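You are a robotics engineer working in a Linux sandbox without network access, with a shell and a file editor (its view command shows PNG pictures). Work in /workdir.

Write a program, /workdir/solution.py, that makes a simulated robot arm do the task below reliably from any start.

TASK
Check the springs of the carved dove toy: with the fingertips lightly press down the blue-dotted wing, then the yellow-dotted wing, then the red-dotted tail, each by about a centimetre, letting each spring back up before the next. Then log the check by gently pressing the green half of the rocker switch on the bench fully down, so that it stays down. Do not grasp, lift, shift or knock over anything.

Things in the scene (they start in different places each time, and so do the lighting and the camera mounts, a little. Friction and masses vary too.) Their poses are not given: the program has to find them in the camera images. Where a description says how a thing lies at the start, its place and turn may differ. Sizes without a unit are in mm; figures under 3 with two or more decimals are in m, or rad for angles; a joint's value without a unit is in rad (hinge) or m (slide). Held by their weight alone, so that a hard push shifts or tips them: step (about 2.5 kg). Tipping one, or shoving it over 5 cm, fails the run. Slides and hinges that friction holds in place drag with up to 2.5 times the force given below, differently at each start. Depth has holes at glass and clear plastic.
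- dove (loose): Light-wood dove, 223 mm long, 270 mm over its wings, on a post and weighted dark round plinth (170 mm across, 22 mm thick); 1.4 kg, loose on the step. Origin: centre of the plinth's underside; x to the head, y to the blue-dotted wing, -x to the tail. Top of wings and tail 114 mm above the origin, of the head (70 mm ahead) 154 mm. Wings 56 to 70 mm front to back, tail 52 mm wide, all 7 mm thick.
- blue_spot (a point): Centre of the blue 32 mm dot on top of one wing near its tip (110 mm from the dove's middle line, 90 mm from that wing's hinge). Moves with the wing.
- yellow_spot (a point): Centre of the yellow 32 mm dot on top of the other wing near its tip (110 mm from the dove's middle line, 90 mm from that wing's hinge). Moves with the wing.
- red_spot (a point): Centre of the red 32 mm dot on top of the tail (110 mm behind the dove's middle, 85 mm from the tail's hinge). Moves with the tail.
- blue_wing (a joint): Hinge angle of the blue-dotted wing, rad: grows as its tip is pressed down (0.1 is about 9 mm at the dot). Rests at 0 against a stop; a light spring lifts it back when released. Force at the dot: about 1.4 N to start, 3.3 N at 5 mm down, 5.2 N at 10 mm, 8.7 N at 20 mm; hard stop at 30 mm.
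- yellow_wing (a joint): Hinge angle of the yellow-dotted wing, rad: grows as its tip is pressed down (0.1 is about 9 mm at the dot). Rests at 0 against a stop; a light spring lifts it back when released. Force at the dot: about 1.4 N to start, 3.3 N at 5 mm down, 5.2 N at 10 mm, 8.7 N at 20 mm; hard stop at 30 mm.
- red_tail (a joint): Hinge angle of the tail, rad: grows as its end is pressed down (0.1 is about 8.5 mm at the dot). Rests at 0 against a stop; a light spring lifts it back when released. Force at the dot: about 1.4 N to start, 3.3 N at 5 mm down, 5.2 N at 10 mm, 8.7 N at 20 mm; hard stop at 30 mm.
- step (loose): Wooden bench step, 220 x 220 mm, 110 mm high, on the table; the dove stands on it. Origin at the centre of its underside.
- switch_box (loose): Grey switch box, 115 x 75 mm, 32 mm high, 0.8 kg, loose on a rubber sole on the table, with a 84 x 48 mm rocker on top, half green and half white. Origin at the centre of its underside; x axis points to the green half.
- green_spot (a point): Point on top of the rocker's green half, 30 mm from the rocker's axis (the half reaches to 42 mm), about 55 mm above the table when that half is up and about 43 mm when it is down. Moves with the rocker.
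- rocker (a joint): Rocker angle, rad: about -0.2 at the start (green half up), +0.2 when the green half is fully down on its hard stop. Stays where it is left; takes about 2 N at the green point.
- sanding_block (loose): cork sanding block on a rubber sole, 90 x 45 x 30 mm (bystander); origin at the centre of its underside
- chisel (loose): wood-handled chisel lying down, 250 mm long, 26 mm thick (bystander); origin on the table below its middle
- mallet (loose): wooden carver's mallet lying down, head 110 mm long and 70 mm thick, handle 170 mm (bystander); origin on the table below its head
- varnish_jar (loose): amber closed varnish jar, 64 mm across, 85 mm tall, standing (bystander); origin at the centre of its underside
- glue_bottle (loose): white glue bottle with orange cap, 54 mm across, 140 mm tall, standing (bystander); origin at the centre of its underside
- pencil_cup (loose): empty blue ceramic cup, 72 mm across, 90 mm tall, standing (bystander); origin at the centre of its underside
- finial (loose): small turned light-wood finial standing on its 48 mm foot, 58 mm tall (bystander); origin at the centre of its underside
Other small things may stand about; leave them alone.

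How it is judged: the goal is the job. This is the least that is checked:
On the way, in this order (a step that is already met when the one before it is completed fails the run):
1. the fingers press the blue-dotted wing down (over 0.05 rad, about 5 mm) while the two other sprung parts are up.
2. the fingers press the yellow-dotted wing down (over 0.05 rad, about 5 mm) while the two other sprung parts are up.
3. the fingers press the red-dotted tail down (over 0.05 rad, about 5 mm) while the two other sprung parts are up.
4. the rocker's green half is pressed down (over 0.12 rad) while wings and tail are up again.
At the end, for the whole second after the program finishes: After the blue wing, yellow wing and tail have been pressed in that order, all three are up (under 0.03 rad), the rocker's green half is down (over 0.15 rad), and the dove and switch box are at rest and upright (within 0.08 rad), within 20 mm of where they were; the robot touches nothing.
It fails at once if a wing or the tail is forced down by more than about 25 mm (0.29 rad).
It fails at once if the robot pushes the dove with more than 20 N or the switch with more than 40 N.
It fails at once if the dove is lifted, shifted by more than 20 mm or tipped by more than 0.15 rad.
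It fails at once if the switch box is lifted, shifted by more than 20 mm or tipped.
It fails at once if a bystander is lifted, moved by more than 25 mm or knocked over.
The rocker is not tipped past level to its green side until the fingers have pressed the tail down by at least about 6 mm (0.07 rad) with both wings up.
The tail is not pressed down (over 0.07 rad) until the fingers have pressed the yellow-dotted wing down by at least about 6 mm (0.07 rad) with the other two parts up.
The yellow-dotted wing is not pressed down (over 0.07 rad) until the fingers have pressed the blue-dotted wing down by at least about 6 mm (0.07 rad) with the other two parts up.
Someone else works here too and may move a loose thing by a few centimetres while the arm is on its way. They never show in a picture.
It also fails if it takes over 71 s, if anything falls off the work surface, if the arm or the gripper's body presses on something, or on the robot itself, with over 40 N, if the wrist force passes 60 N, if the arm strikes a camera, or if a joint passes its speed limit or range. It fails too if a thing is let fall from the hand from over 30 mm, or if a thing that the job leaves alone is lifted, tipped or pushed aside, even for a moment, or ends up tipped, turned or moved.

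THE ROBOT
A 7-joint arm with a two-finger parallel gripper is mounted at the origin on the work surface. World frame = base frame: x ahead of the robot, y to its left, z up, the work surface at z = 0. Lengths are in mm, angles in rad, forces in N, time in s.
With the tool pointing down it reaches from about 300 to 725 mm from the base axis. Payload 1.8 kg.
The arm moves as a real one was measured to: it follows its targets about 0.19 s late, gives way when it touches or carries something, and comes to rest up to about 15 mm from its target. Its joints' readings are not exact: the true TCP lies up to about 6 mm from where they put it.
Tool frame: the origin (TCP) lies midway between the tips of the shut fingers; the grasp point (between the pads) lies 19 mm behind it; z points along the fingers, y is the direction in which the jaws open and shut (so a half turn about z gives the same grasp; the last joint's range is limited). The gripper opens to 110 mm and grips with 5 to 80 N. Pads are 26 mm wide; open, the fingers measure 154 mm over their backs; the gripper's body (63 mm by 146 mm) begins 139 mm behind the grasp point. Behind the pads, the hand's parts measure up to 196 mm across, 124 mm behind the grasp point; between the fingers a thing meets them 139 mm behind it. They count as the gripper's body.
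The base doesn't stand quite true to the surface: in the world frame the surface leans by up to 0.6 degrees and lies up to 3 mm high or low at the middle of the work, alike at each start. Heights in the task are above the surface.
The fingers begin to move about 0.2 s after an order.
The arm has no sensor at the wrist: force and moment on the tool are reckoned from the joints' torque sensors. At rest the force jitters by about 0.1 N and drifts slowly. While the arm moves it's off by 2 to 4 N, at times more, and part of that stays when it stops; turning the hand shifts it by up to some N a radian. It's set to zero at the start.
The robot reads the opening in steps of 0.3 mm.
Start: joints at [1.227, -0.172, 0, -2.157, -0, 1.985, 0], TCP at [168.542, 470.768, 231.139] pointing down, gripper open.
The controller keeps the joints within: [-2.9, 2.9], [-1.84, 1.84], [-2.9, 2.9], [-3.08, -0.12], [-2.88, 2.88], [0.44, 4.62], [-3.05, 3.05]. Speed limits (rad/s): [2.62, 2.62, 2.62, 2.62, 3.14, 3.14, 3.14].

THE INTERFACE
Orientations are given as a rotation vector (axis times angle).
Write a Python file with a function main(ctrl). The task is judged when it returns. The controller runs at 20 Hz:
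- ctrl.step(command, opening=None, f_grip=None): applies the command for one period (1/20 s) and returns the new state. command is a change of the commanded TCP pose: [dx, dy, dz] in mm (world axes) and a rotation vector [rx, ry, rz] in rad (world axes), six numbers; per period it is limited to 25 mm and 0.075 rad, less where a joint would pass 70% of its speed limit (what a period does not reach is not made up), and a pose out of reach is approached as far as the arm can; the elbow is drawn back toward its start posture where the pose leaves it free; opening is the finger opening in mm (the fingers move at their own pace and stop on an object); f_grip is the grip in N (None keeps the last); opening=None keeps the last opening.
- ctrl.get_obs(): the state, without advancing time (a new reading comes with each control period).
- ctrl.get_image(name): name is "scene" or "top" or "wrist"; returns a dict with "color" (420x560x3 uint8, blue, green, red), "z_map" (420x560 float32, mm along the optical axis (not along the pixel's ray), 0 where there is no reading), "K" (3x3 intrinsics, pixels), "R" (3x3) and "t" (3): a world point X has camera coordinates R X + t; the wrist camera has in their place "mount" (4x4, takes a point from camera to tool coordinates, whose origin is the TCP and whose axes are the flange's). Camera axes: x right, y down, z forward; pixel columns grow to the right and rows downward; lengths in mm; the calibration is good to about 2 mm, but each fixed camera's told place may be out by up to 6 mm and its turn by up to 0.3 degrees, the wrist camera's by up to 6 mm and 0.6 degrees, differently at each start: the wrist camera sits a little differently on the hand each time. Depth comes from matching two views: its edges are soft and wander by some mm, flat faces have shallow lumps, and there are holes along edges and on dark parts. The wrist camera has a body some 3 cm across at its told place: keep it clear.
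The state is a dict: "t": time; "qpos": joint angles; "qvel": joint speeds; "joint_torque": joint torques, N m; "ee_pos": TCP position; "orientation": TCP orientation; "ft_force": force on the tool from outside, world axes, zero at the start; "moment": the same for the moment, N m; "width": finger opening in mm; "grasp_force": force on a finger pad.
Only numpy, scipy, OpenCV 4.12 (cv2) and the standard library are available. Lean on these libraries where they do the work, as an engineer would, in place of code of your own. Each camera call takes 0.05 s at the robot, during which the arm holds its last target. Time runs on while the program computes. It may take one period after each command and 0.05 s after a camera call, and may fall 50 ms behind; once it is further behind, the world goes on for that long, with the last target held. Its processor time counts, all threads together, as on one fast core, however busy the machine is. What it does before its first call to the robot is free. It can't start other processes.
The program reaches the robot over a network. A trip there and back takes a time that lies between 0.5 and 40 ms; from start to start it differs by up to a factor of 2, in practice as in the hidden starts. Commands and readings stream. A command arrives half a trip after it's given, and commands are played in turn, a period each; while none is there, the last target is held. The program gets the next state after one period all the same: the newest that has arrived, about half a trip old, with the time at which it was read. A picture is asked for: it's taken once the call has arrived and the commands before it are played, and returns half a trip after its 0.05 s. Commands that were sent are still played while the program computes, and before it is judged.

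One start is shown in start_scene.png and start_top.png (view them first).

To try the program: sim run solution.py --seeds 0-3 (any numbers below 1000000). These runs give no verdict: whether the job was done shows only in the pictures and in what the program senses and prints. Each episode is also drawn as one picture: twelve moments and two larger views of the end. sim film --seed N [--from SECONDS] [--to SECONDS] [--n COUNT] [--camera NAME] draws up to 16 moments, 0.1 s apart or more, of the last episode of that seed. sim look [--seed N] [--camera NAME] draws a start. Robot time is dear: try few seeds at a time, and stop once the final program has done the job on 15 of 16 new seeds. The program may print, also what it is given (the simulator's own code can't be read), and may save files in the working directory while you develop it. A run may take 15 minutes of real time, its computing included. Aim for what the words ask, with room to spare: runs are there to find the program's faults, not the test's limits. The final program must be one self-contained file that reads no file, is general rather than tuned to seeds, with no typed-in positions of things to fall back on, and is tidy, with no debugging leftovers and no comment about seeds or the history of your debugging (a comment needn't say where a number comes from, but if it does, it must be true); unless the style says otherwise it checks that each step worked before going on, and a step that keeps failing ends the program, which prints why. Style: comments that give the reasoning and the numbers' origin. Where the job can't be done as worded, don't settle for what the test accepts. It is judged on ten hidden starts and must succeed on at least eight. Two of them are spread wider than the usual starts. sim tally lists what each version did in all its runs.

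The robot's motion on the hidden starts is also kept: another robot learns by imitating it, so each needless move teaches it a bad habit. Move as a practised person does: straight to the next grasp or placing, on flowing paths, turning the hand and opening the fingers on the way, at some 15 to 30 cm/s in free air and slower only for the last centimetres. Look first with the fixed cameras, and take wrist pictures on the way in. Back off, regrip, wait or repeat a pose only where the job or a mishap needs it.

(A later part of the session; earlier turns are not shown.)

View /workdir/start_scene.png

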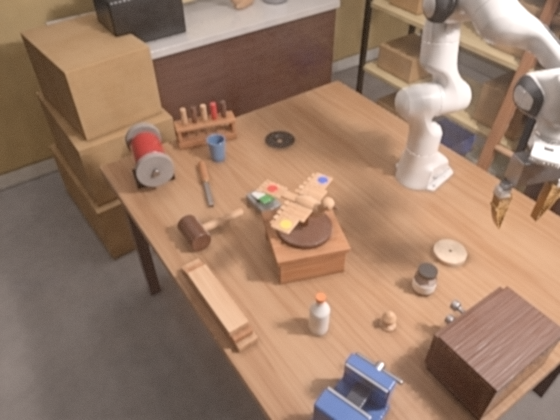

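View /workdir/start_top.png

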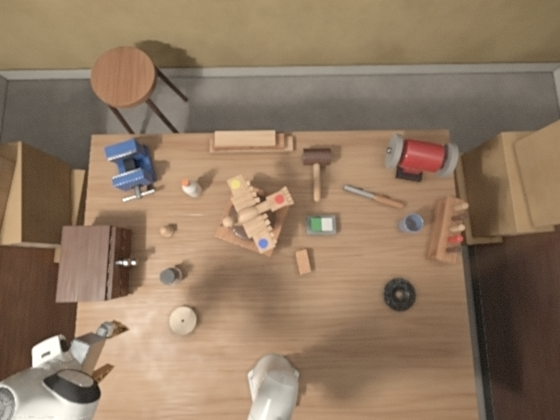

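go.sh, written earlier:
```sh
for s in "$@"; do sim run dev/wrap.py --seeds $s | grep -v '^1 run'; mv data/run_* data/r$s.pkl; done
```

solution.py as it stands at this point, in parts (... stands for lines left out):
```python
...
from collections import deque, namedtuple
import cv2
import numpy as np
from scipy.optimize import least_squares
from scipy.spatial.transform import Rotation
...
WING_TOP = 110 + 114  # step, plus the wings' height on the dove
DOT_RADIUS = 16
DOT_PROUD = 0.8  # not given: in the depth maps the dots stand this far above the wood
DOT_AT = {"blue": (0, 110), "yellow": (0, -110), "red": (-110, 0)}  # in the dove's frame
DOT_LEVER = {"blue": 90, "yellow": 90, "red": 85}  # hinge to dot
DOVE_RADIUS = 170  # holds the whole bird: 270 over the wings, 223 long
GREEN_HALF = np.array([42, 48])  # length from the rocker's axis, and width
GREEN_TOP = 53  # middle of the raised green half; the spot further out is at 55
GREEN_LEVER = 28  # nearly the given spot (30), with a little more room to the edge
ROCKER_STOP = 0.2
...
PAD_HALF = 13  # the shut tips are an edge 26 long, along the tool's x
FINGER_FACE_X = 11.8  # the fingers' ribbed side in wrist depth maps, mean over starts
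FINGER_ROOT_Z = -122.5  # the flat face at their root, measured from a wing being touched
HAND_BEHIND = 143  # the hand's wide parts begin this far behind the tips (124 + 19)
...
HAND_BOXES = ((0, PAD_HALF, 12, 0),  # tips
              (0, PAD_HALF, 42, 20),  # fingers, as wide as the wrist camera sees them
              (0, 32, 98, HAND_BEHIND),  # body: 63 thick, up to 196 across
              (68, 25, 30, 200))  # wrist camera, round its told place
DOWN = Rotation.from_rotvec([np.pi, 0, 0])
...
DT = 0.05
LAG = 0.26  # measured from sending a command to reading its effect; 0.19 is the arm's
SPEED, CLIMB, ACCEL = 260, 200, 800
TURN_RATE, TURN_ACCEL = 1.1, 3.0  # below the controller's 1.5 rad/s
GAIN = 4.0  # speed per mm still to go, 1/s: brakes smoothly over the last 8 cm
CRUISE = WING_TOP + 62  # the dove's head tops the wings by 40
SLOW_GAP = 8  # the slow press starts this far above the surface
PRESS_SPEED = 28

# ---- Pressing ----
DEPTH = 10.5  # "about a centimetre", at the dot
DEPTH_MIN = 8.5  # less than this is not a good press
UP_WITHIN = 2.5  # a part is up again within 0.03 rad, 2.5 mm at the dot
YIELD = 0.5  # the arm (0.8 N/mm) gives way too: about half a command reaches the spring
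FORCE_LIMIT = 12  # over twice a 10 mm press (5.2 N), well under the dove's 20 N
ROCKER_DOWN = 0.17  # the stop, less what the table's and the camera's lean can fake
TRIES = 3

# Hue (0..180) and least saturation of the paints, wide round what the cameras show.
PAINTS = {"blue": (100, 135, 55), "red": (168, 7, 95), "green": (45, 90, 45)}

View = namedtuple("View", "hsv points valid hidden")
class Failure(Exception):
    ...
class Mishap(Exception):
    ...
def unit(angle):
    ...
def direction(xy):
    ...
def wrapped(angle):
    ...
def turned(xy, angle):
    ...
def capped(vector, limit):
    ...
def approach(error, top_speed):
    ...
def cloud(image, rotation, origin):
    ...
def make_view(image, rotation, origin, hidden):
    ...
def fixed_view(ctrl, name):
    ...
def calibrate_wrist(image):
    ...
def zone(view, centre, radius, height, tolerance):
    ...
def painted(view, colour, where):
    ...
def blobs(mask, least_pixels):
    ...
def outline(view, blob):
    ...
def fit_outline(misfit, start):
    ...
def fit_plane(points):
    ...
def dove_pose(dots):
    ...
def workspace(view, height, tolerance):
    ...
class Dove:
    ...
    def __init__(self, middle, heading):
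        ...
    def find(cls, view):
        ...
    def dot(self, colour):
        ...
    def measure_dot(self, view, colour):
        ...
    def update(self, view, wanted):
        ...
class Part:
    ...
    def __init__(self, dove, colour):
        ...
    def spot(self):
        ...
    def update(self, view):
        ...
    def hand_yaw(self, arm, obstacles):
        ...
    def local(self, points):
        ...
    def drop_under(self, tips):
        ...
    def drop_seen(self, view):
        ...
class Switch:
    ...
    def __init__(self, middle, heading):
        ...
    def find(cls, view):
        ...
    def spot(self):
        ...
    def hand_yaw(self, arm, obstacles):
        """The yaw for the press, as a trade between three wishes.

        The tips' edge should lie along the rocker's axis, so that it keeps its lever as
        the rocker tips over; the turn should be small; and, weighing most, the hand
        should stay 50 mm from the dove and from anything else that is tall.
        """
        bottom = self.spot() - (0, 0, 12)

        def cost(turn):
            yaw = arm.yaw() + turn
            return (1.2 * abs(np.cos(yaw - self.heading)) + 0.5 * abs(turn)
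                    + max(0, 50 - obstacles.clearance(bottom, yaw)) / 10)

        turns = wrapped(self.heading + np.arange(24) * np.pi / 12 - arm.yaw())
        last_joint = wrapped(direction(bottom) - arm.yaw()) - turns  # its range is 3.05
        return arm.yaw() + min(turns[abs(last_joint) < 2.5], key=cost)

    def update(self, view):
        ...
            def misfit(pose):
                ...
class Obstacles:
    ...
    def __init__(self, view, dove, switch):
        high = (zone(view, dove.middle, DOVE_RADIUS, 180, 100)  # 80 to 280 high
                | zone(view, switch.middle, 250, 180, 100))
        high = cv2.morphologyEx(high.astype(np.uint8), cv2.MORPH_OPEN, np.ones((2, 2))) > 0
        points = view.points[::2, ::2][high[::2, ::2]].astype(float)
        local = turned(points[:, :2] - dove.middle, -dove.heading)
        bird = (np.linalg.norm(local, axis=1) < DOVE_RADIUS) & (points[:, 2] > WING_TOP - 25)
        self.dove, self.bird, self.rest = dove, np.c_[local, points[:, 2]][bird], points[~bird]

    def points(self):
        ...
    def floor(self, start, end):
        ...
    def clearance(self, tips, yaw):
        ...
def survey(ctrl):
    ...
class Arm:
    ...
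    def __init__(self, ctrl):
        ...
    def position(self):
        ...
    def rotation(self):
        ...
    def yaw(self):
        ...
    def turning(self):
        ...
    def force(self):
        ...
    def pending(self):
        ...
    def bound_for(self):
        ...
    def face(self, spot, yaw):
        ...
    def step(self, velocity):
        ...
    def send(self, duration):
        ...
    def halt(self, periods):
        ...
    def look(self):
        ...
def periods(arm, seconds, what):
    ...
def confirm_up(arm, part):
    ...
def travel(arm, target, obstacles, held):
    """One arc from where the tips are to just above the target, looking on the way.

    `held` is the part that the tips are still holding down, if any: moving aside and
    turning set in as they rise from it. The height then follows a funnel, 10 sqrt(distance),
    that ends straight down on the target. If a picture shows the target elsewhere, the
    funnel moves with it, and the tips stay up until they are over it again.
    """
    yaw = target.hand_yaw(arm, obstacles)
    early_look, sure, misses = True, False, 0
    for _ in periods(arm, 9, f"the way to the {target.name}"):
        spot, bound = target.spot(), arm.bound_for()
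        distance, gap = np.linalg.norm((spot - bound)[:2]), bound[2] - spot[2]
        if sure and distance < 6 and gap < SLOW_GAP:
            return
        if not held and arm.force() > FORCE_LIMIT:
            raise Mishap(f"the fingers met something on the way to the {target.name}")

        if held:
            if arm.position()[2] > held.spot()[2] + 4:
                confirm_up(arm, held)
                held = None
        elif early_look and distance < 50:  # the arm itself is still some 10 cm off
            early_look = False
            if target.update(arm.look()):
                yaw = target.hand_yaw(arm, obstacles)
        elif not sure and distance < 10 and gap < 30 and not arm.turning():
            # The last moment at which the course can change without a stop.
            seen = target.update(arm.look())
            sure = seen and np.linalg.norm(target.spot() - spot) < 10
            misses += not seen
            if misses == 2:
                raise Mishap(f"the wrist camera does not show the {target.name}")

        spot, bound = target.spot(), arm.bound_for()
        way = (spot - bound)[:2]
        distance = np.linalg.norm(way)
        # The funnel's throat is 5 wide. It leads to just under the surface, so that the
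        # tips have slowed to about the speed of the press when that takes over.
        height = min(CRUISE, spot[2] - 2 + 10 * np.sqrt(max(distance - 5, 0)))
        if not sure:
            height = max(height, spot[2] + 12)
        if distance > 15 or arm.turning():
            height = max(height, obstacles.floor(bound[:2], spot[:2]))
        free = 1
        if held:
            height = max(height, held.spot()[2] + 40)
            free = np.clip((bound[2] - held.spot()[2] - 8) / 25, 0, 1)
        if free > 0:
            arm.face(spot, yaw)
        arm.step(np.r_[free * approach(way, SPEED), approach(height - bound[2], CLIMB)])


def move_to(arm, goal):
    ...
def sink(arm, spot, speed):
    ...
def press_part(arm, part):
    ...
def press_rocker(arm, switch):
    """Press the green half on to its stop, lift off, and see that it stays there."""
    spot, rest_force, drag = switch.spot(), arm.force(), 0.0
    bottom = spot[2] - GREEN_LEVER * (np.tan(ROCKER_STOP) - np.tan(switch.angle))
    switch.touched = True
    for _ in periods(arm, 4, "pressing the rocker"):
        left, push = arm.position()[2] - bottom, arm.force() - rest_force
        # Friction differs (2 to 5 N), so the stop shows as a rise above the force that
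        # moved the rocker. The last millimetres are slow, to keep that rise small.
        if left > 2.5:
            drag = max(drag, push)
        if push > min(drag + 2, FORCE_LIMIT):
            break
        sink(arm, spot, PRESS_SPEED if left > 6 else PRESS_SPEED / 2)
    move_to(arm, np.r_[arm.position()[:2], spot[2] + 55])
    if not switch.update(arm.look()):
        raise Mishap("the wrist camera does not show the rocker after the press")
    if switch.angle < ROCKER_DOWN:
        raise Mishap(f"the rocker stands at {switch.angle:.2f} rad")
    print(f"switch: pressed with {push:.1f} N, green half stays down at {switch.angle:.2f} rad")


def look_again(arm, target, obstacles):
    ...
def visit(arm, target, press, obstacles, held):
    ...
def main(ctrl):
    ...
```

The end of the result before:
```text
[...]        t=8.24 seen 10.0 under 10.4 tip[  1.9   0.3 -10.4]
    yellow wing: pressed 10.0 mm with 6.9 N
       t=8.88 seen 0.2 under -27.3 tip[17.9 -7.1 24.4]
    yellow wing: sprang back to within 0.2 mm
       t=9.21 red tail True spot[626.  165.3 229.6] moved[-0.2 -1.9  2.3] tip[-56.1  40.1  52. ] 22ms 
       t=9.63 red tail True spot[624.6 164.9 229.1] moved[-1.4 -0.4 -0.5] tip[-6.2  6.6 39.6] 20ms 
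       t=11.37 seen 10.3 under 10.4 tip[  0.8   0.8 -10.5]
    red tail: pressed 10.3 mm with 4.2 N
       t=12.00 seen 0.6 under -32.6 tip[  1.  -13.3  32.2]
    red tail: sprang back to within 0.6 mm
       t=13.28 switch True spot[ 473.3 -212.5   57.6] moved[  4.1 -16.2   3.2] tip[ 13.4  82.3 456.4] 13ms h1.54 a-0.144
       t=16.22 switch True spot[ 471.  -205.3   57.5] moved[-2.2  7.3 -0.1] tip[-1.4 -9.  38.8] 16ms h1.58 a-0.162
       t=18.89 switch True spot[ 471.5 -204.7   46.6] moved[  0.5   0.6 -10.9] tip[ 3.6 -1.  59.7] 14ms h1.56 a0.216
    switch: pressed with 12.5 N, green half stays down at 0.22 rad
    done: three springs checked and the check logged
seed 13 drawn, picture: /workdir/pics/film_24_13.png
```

```bash
cd /workdir; cat > dev/a8.py <<'E'
import pickle,cv2,numpy as np,sys
sys.path.insert(0,'.')
import solution as S
np.set_printoptions(precision=1,suppress=True,linewidth=220)
ims=[]
for s in (6,8,12,13):
    log,imgs=pickle.load(open(f'data/r{s}.pkl','rb'))
    class C: get_image=staticmethod(lambda n:imgs[0][2])
    d,w,ob=S.survey(C);print(s,'highest obstacle',ob.points()[:,2].max(),len(ob.points()))
    for k in (6,-3,-2,-1): ims.append(cv2.resize(imgs[k][2]['color'],None,fx=.8,fy=.8))
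    print(np.array([(o['ee_pos'][2],o['ft_force'][2],c[2]) for c,o in log[-52:-10]]).T)
cv2.imwrite('pics/a.png',np.vstack([np.hstack(ims[i*4:i*4+4]) for i in range(4)]))
E
python3 dev/a8.py
```

View /workdir/pics/a.png

```text
6 highest obstacle 1292.2158203125 913
[[96.6 92.4 89.  85.7 82.4 79.  75.8 72.8 70.2 68.1 66.3 64.9 63.6 62.5 61.4 60.3 59.2 58.5 58.3 58.3 58.1 57.7 57.1 56.3 55.3 54.1 52.9 51.6 50.2 48.9 47.6 46.9 47.  47.  47.  47.  47.2 47.5 48.  48.9 50.9 53.9]
 [-0.9 -1.2  0.6  1.8  1.8  1.9  1.7  0.8  0.1  0.5  1.1  0.8  0.7  0.8  0.5  0.7  1.1  3.   3.3  3.6  3.5  3.9  3.9  4.2  4.5  5.2  5.2  5.2  6.   5.6  5.2 11.5  9.9 10.2 10.5 10.4  8.   4.4  0.9  0.3  0.4 -0.9]
 [-8.3 -3.6 -2.9 -2.7 -2.3 -1.4 -1.4 -1.4 -1.4 -1.4 -1.4 -1.4 -1.4 -1.4 -1.4 -1.4 -1.4 -1.4 -1.4 -1.4 -1.4 -1.4 -1.4 -1.4 -1.4 -1.4 -1.4 -0.7 -0.7 -0.7 -0.7 -0.7  1.3  3.3  5.3  7.3  7.6  6.8  6.1  5.6  5.4  5.3]]
8 highest obstacle 1294.535400390625 947
[[86.7 84.6 83.  81.4 79.5 77.3 74.8 72.2 69.6 67.2 65.1 63.4 61.9 60.6 59.3 58.3 58.1 58.1 58.  57.8 57.5 56.9 56.1 55.1 54.  52.7 51.4 50.  48.6 47.2 46.1 46.2 46.2 46.2 46.2 46.5 46.8 47.3 48.4 50.4 53.6 57.8]
 [-0.1 -0.7 -0.3  0.7  0.   0.7  0.2 -0.3 -0.8 -0.2 -0.1 -0.1  0.4 -0.2 -0.4  3.4  3.5  3.4  3.8  4.1  4.3  3.8  4.4  4.   4.   3.9  4.7  4.3  4.8  4.8 10.7 10.1 10.2 10.3  9.1  6.   2.5 -1.4 -1.7 -1.  -2.  -1. ]
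 [-3.4 -3.8 -3.1 -2.9 -2.5 -1.4 -1.4 -1.4 -1.4 -1.4 -1.4 -1.4 -1.4 -1.4 -1.4 -1.4 -1.4 -1.4 -1.4 -1.4 -1.4 -1.4 -1.4 -1.4 -1.4 -1.4 -1.4 -0.7 -0.7 -0.7 -0.7  1.3  3.3  5.3  7.3  7.6  6.8  6.1  5.6  5.3  5.3  5.1]]
12 highest obstacle 1291.7977294921875 980
[[84.1 80.5 77.8 75.8 74.8 74.3 74.1 73.7 73.1 72.1 70.9 69.5 67.9 66.3 64.7 63.1 61.6 60.3 59.7 59.4 59.1 58.8 58.3 57.6 56.6 55.5 54.2 52.8 51.4 50.  48.7 47.6 47.3 47.4 47.4 47.4 47.6 48.  48.6 50.  52.6 56.4]
 [ 0.5  0.7  0.2 -0.7  0.2  0.3  1.   1.2  1.5  0.2  0.2  0.7  0.1  0.2  0.6  1.2  0.6  3.1  3.1  3.4  3.   2.8  2.8  2.6  3.1  3.1  2.9  3.2  3.7  4.   3.9  6.5  8.7  7.3  7.5  7.4  4.9  2.1 -0.2 -0.6  0.4 -0.1]
 [-0.2  0.3 -0.6 -2.5 -2.2 -2.1 -1.4 -1.4 -1.4 -1.4 -1.4 -1.4 -1.4 -1.4 -1.4 -1.4 -1.4 -1.4 -1.4 -1.4 -1.4 -1.4 -1.4 -1.4 -1.4 -1.4 -1.4 -0.7 -0.7 -0.7 -0.7 -0.7  1.3  3.3  5.3  7.3  7.7  6.9  6.2  5.7  5.4  5.2]]
13 highest obstacle 1305.339599609375 949
[[92.1 88.5 85.7 83.5 81.6 79.8 77.7 75.5 73.  70.7 68.5 66.5 64.8 63.3 61.9 60.7 59.5 58.3 57.3 57.1 57.  56.9 56.6 56.1 55.3 54.3 53.2 52.  50.6 49.2 47.9 47.3 47.4 47.4 47.4 47.4 47.6 48.  48.5 49.5 51.5 54.6]
 [-0.2 -0.5  0.6  1.1  1.4  0.2  1.2  1.   1.7  0.7  1.2  0.   0.4  0.5  1.   0.5 -0.2  0.1  4.3  4.3  4.5  4.9  5.2  5.5  5.9  6.3  6.5  6.   6.2  5.7  5.6 12.7 11.  11.2 11.3 11.3  9.1  5.4  1.6  0.3 -0.9 -1.1]
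 [-3.2 -2.  -3.  -3.6 -3.1 -2.2 -1.4 -1.4 -1.4 -1.4 -1.4 -1.4 -1.4 -1.4 -1.4 -1.4 -1.4 -1.4 -1.4 -1.4 -1.4 -1.4 -1.4 -1.4 -1.4 -1.4 -1.4 -0.7 -0.7 -0.7 -0.7 -0.7  1.3  3.3  5.3  7.3  7.5  6.7  5.9  5.5  5.2  5.2]]
```

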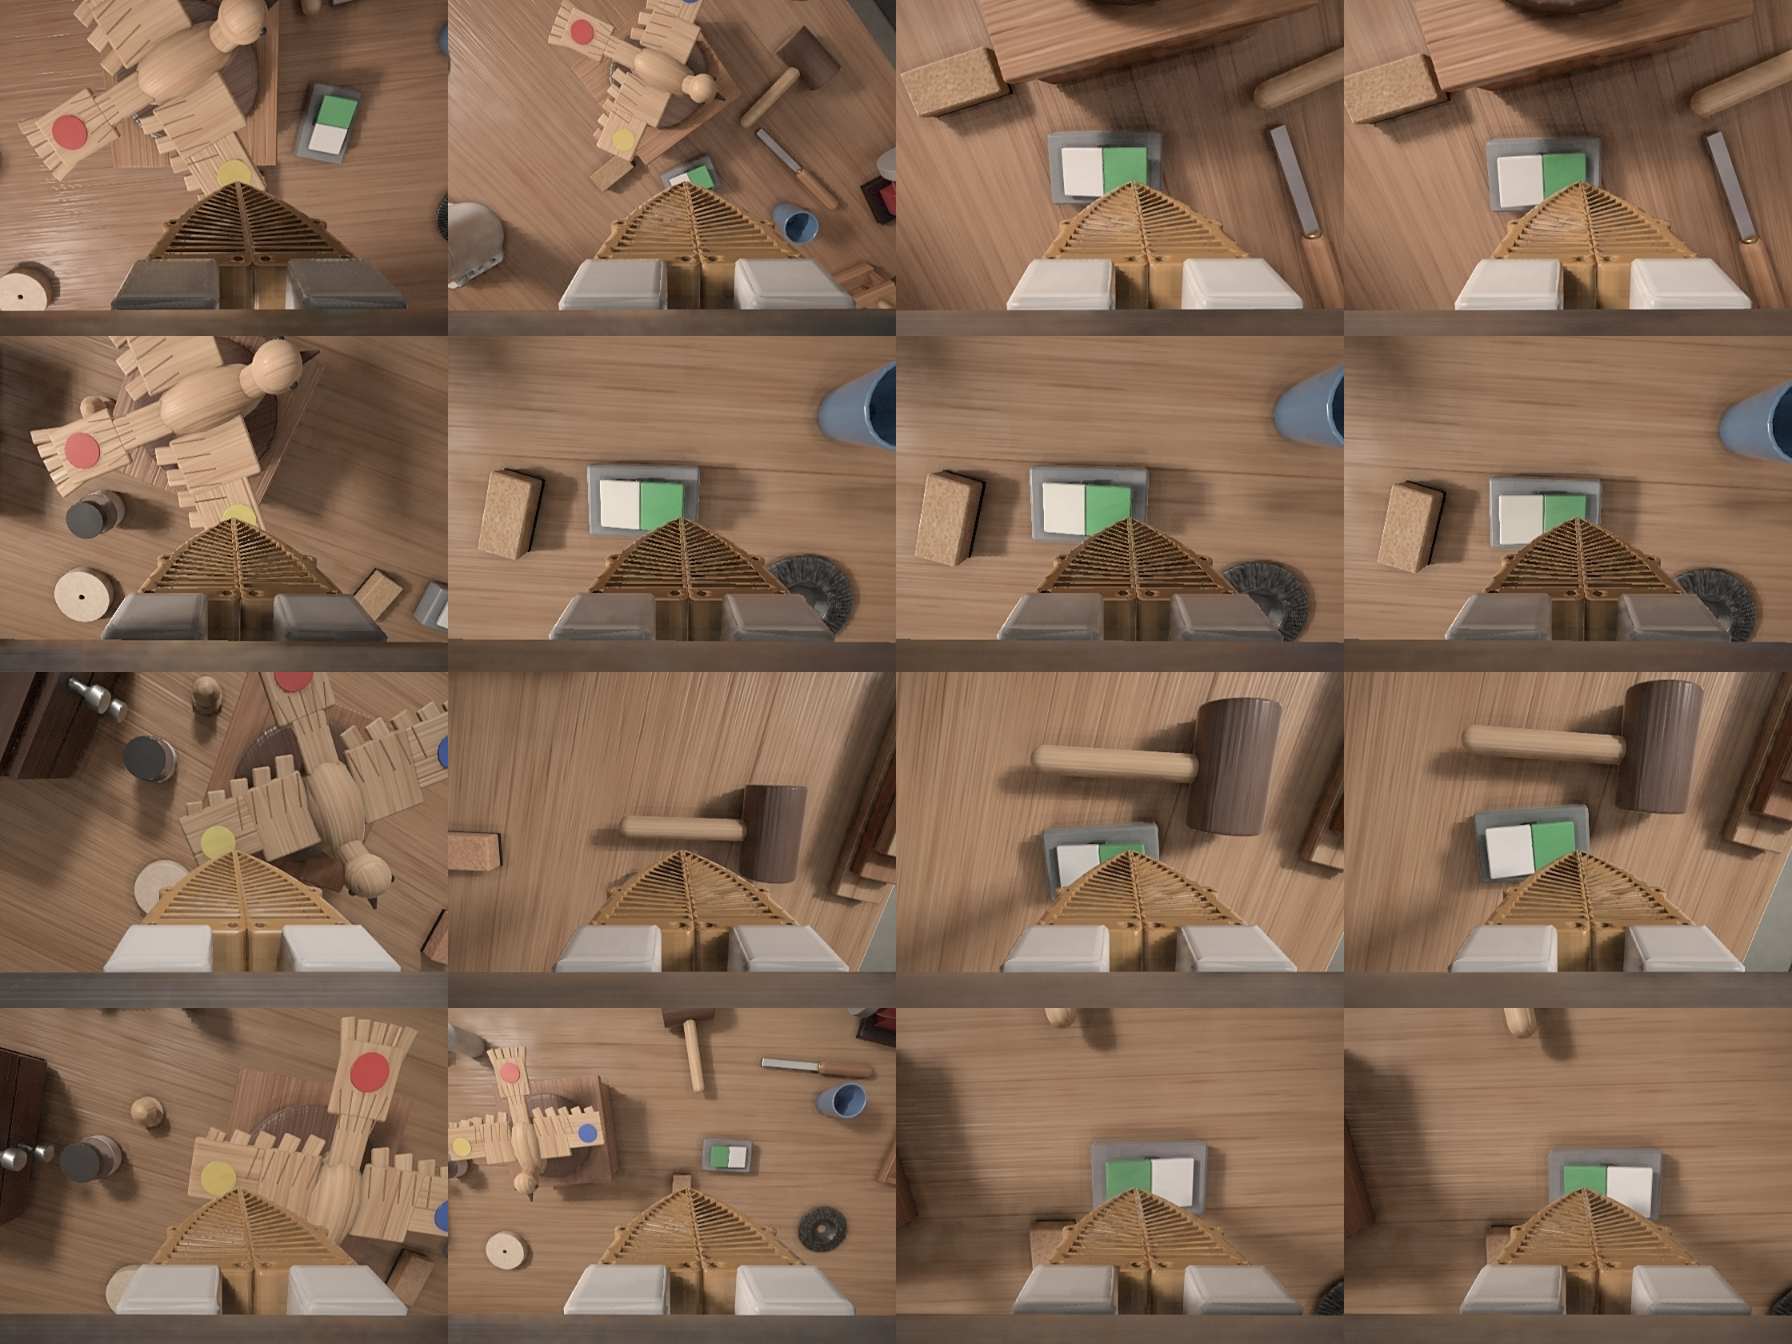

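```bash
cd /workdir; python3 - <<'E'
s=open('solution.py').read()
def rep(a,b):
    global s
    assert s.count(a)==1,a
    s=s.replace(a,b)
rep('''        high = cv2.morphologyEx(high.astype(np.uint8), cv2.MORPH_OPEN, np.ones((2, 2))) > 0
        points = view.points[::2, ::2][high[::2, ::2]].astype(float)
''','''        points = view.points[::2, ::2][high[::2, ::2]].astype(float)  # some 7 mm apart
''')
rep('''        """The yaw for the press, as a trade between three wishes.

        The tips' edge should lie along the rocker's axis, so that it keeps its lever as
        the rocker tips over; the turn should be small; and, weighing most, the hand
        should stay 50 mm from the dove and from anything else that is tall.
        """
        bottom = self.spot() - (0, 0, 12)
''','''        """The yaw for the press, as a trade between four wishes.

        The tips' edge should lie along the rocker's axis, so that it keeps its lever as
        the rocker tips over; the turn should be small; the camera should not trail on
        the way from the dove, or the fingers hide the switch; and, weighing most, the
        hand should stay 50 mm from the dove and from anything else that is tall.
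        """
        bottom = self.spot() - (0, 0, 12)
        course = direction(bottom[:2] - obstacles.dove.dot("red"))
''')
rep('''                    + max(0, 50 - obs''','''                    + 0.6 * max(0, -np.cos(yaw - course))
                    + max(0, 50 - obs''')
rep("PRESS_SPEED if left > 6 else","PRESS_SPEED if left > 10 else")
rep("moved the rocker. The last millimetres are slow, to keep that rise small.","moved the rocker. Once it moves, half speed keeps that rise to some 3 N.")
rep('''ROCKER_DOWN = 0.17  # the stop, less what the table's and the camera's lean can fake''','''ROCKER_DOWN = 0.15  # the stop, less the error of a tilt read from depth (up to 0.04)''')
rep("if sure and distance < 6 and","if sure and distance < 8 and")
rep("throat is 5 wide.","throat has a radius of 7.")
rep('''has a radius of 7. It leads to just under the surface, so that the
        # tips have slowed to about the speed of the press when that takes over.''','''has a radius of 7, well inside a dot. It leads to just under
        # the surface, so that the tips have slowed to about the speed of the press
        # when that takes over.''')
rep("max(distance - 5, 0)","max(distance - 7, 0)")
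rep("elif not sure and distance < 10 and","elif not sure and distance < 12 and")
open('solution.py','w').write(s)
E
python3 dev/a8.py | grep highest;  sh dev/go.sh 6 1 3 10; python3 dev/plot.py 6
```

View /workdir/pics/a.png

```text
6 highest obstacle 273.583251953125 930
8 highest obstacle 267.1190185546875 965
12 highest obstacle 262.3736572265625 1006
13 highest obstacle 271.85235595703125 964
seed 6: ran (17.93 s)
  peaks (forces smoothed over 0.04 s; joint_speed as a share of its limit): {'wrist_N': 8.33, 'joint_speed': 0.29}
  printed:
       t=2.75 blue wing True spot[650.    1.4 229.6] moved[8.  0.1 5.6] tip[-63.7  49.8  56.4] 23ms 
       t=3.28 blue wing True spot[647.5   0.7 229. ] moved[-2.5 -0.7 -0.5] tip[-9.2  9.3 40.1] 22ms 
       t=4.92 seen 10.8 under 10.9 tip[  1.6   3.6 -11.2]
    blue wing: pressed 10.8 mm with 4.7 N
       t=5.55 seen -0.0 under -24.5 tip[-1.6 -0.8 24. ]
    blue wing: sprang back to within 0.0 mm
       t=6.23 yellow wing True spot[447.8 -90.8 228.6] moved[ 0.1  0.4 -0.4] tip[60.2 26.3 66.3] 21ms 
       t=6.67 yellow wing True spot[446.9 -89.8 228. ] moved[-0.9  1.  -0.6] tip[ 1.8  7.4 42.2] 20ms 
       t=8.20 seen 11.1 under 10.7 tip[ -1.1  -0.5 -10.8]
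    yellow wing: pressed 11.1 mm with 6.8 N
       t=8.83 seen 0.3 under -25.3 tip[10.  10.2 21.5]
    yellow wing: sprang back to within 0.3 mm
       t=9.22 red tail True spot[502.4  56.3 227.5] moved[ 1.5  0.2 -0.5] tip[-22.4 -60.2  53.8] 22ms 
       t=9.70 red tail True spot[503.9  56.6 228. ] moved[1.5 0.3 0.5] tip[-9.8 -7.  39. ] 23ms 
       t=11.33 seen 10.2 under 10.3 tip[ -0.2   0.2 -10.4]
    red tail: pressed 10.2 mm with 7.3 N
       t=12.02 seen 0.4 under -25.2 tip[  5.4 -21.   18.9]
    red tail: sprang back to within 0.4 mm
       t=12.90 switch True spot[ 492.9 -250.3   58.8] moved[ 4.6 -2.2  4.4] tip[-10.3  78.1 199.4] 12ms h-0.27 a-0.206
       t=13.83 switch True spot[ 492.  -248.6   58.3] moved[-0.9  1.7 -0.5] tip[-1.4  1.2 41.5] 16ms h-0.27 a-0.195
       t=16.62 switch True spot[ 492.7 -249.4   47.3] moved[  0.7  -0.8 -11. ] tip[ 4.7  0.9 60.2] 13ms h-0.28 a0.185
    switch: pressed with 9.3 N, green half stays down at 0.19 rad
    done: three springs checked and the check logged
seed 6 drawn, picture: /workdir/pics/film_25_6.png
seed 1: ran (20.91 s, 0.06 s of it while the program computed)
  peaks (forces smoothed over 0.04 s; joint_speed as a share of its limit): {'wrist_N': 10.73, 'joint_speed': 0.39}
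  printed:
       t=1.70 blue wing True spot[544.8 324.  228.6] moved[ 9.8 -6.7  4.6] tip[-77.9  26.8  56. ] 20ms 
       t=2.28 blue wing True spot[542.9 321.9 228. ] moved[-1.9 -2.1 -0.6] tip[-13.7   4.5  37. ] 19ms 
       t=3.87 seen 10.0 under 10.3 tip[  0.4   3.  -10.6]
    blue wing: pressed 10.0 mm with 4.3 N
       t=4.50 seen 0.2 under -22.8 tip[-1.4 -2.9 21.9]
    blue wing: sprang back to within 0.2 mm
       t=5.17 yellow wing True spot[430.1 135.6 227.6] moved[ 0.7  2.1 -0.4] tip[35.2 53.4 59.6] 22ms 
       t=5.66 yellow wing True spot[427.8 134.3 227.5] moved[-2.3 -1.3 -0.1] tip[-5.6  5.2 39.2] 20ms 
       t=7.13 seen 11.0 under 10.7 tip[ -0.7  -1.3 -10.8]
    yellow wing: pressed 11.0 mm with 5.8 N
       t=7.77 seen 0.4 under -25.0 tip[ 2.8 13.3 21.5]
    yellow wing: sprang back to within 0.4 mm
       t=8.14 red tail True spot[392.2 284.6 226.3] moved[ 1.9 -0.7 -1.2] tip[ 16.1 -62.3  54.2] 25ms 
       t=8.62 red tail True spot[392.5 287.4 227.1] moved[0.3 2.8 0.9] tip[ -5.8 -10.8  42.8] 20ms 
       t=10.26 seen 10.1 under 10.4 tip[ -0.3  -0.2 -10.4]
    red tail: pressed 10.1 mm with 5.2 N
       t=10.94 seen 0.1 under -21.4 tip[  3.6 -16.6  18.5]
    red tail: sprang back to within 0.1 mm
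       t=12.62 switch False spot[ 376.4 -217.5   54.4] moved[0. 0. 0.] tip[ -2.3  74.4 113.2] 5ms h2.56 a-0.200
       t=13.26 switch True spot[ 385.7 -232.2   58. ] moved[  9.2 -14.7   3.6] tip[-9.5 21.5 35.1] 20ms h2.55 a-0.165
       t=13.59 switch True spot[ 393.9 -225.9   57.1] moved[ 8.2  6.2 -0.9] tip[-18.7   8.5  15.9] 13ms h1.02 a0.003
       t=13.77 switch True spot[ 384.8 -231.7   57.6] moved[-9.  -5.7  0.5] tip[-5.2  8.1 18. ] 14ms h2.55 a-0.173
       t=13.95 switch True spot[ 393.7 -226.2   57. ] moved[ 8.9  5.5 -0.6] tip[-5.  -0.2 22.2] 12ms h1.01 a0.023
       t=14.12 switch False spot[ 393.7 -226.2   57. ] moved[0. 0. 0.] tip[-1.5 -1.4 20.8] 14ms h1.01 a0.023
       t=14.31 switch False spot[ 393.7 -226.2   57. ] moved[0. 0. 0.] tip[-2.1  0.2 15.5] 14ms h1.01 a0.023
    mishap: the wrist camera does not show the switch
       t=16.09 switch True spot[ 382.7 -234.1   57.3] moved[-11.   -8.    0.3] tip[-19.7 -36.6  59.4] 11ms h2.56 a-0.164
       t=16.17 switch True spot[ 382.7 -234.3   57.3] moved[-0.  -0.1 -0. ] tip[-20.5 -37.3  59.7] 15ms h2.56 a-0.169
       t=16.85 switch True spot[ 384.4 -232.5   57.6] moved[1.7 1.8 0.4] tip[-14.7  -5.   42. ] 16ms h2.56 a-0.171
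       t=19.53 switch True spot[ 384.2 -231.8   47. ] moved[ -0.3   0.7 -10.6] tip[ 0.5 -2.  61.9] 9ms h2.57 a0.222
    switch: pressed with 9.4 N, green half stays down at 0.22 rad
    done: three springs checked and the check logged
seed 1 drawn, picture: /workdir/pics/film_26_1.png
seed 3: ran (11.76 s)
  peaks (forces smoothed over 0.04 s; joint_speed as a share of its limit): {'wrist_N': 6.3, 'joint_speed': 0.28}
  printed:
       t=2.70 blue wing True spot[591.8 -27.3 229.3] moved[4.9 1.2 5.3] tip[-57.   50.6  63.4] 25ms 
       t=3.23 blue wing True spot[588.3 -26.9 228.2] moved[-3.5  0.4 -1.1] tip[-9.7  8.8 39.3] 19ms 
       t=4.86 seen 10.7 under 10.8 tip[  2.    2.  -10.8]
    blue wing: pressed 10.7 mm with 7.0 N
       t=5.49 seen -1.5 under -29.9 tip[-2.5 20.7 24.3]
    blue wing: sprang back to within 1.5 mm
       t=6.08 yellow wing True spot[440.4 137.5 229.4] moved[1.4 2.8 1.3] tip[ 54.8 -48.   56.7] 14ms 
       t=6.56 yellow wing True spot[442.5 137.6 229.2] moved[ 2.1  0.1 -0.2] tip[ -2.8 -16.2  40.1] 26ms 
       t=8.14 seen 11.0 under 10.4 tip[ -0.2  -2.3 -10.2]
    yellow wing: pressed 11.0 mm with 4.6 N
       t=8.77 seen 3.0 under -30.7 tip[20.1  1.6 26.4]
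       t=9.35 seen nan under -69.5 tip[60.4  3.1 39.7]
       t=9.93 seen nan under -72.0 tip[60.7  3.2 41. ]
    stopped: the yellow wing was not seen to spring back
seed 3 drawn, picture: /workdir/pics/film_27_3.png
seed 10: ran (17.47 s, 0.05 s of it while the program computed)
  peaks (forces smoothed over 0.04 s; joint_speed as a share of its limit): {'wrist_N': 8.0, 'joint_speed': 0.36}
  printed:
       t=2.42 blue wing True spot[493.1   9.1 229.2] moved[ 7.5 -1.9  5.2] tip[-52.2  49.9  59.1] 11ms 
       t=2.97 blue wing True spot[489.5   9.5 228.6] moved[-3.5  0.4 -0.5] tip[-4.   4.6 39.2] 19ms 
       t=4.51 seen 10.8 under 10.6 tip[  1.5   0.5 -10.4]
    blue wing: pressed 10.8 mm with 4.0 N
       t=5.15 seen 0.9 under -37.0 tip[23.3  7.6 27. ]
    blue wing: sprang back to within 0.9 mm
       t=5.75 yellow wing True spot[702.4  75.6 229.6] moved[ 3.7 -2.2  1. ] tip[-71.4 -17.9  58.5] 17ms 
       t=6.25 yellow wing True spot[700.9  74.2 229. ] moved[-1.5 -1.4 -0.6] tip[-6.6 -2.8 36.6] 19ms 
       t=7.89 seen 10.1 under 10.1 tip[ -1.3   1.  -10. ]
    yellow wing: pressed 10.1 mm with 5.5 N
       t=8.53 seen -0.3 under -22.6 tip[ -1.  -11.5  21.5]
    yellow wing: sprang back to within 0.3 mm
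       t=8.93 red tail False spot[628.2 -64.6 228.9] moved[-1.6 -0.3 -0.1] tip[46.7 52.  51.5] 12ms 
       t=9.47 red tail True spot[626.7 -64.3 228.5] moved[-1.5  0.3 -0.4] tip[-3.   6.6 37.6] 16ms 
       t=10.97 seen 9.7 under 10.1 tip[-4.5  1.9 -9.7]
    red tail: pressed 9.7 mm with 8.0 N
       t=11.67 seen -0.6 under -13.2 tip[ -7.6 -17.2  15.4]
    red tail: sprang back to within 0.6 mm
       t=12.61 switch True spot[ 426.6 -300.8   58.5] moved[ 4.8 -5.1  4.1] tip[ 44.2  59.9 122. ] 10ms h0.49 a-0.175
       t=13.35 switch True spot[ 425.3 -299.4   58.4] moved[-1.3  1.4 -0.1] tip[-1.1  6.5 37.3] 13ms h0.48 a-0.182
       t=16.10 switch True spot[ 426.  -299.7   48. ] moved[  0.7  -0.3 -10.4] tip[ 5.2  0.8 60.8] 12ms h0.47 a0.195
    switch: pressed with 4.8 N, green half stays down at 0.20 rad
    done: three springs checked and the check logged
seed 10 drawn, picture: /workdir/pics/film_28_10.png
```

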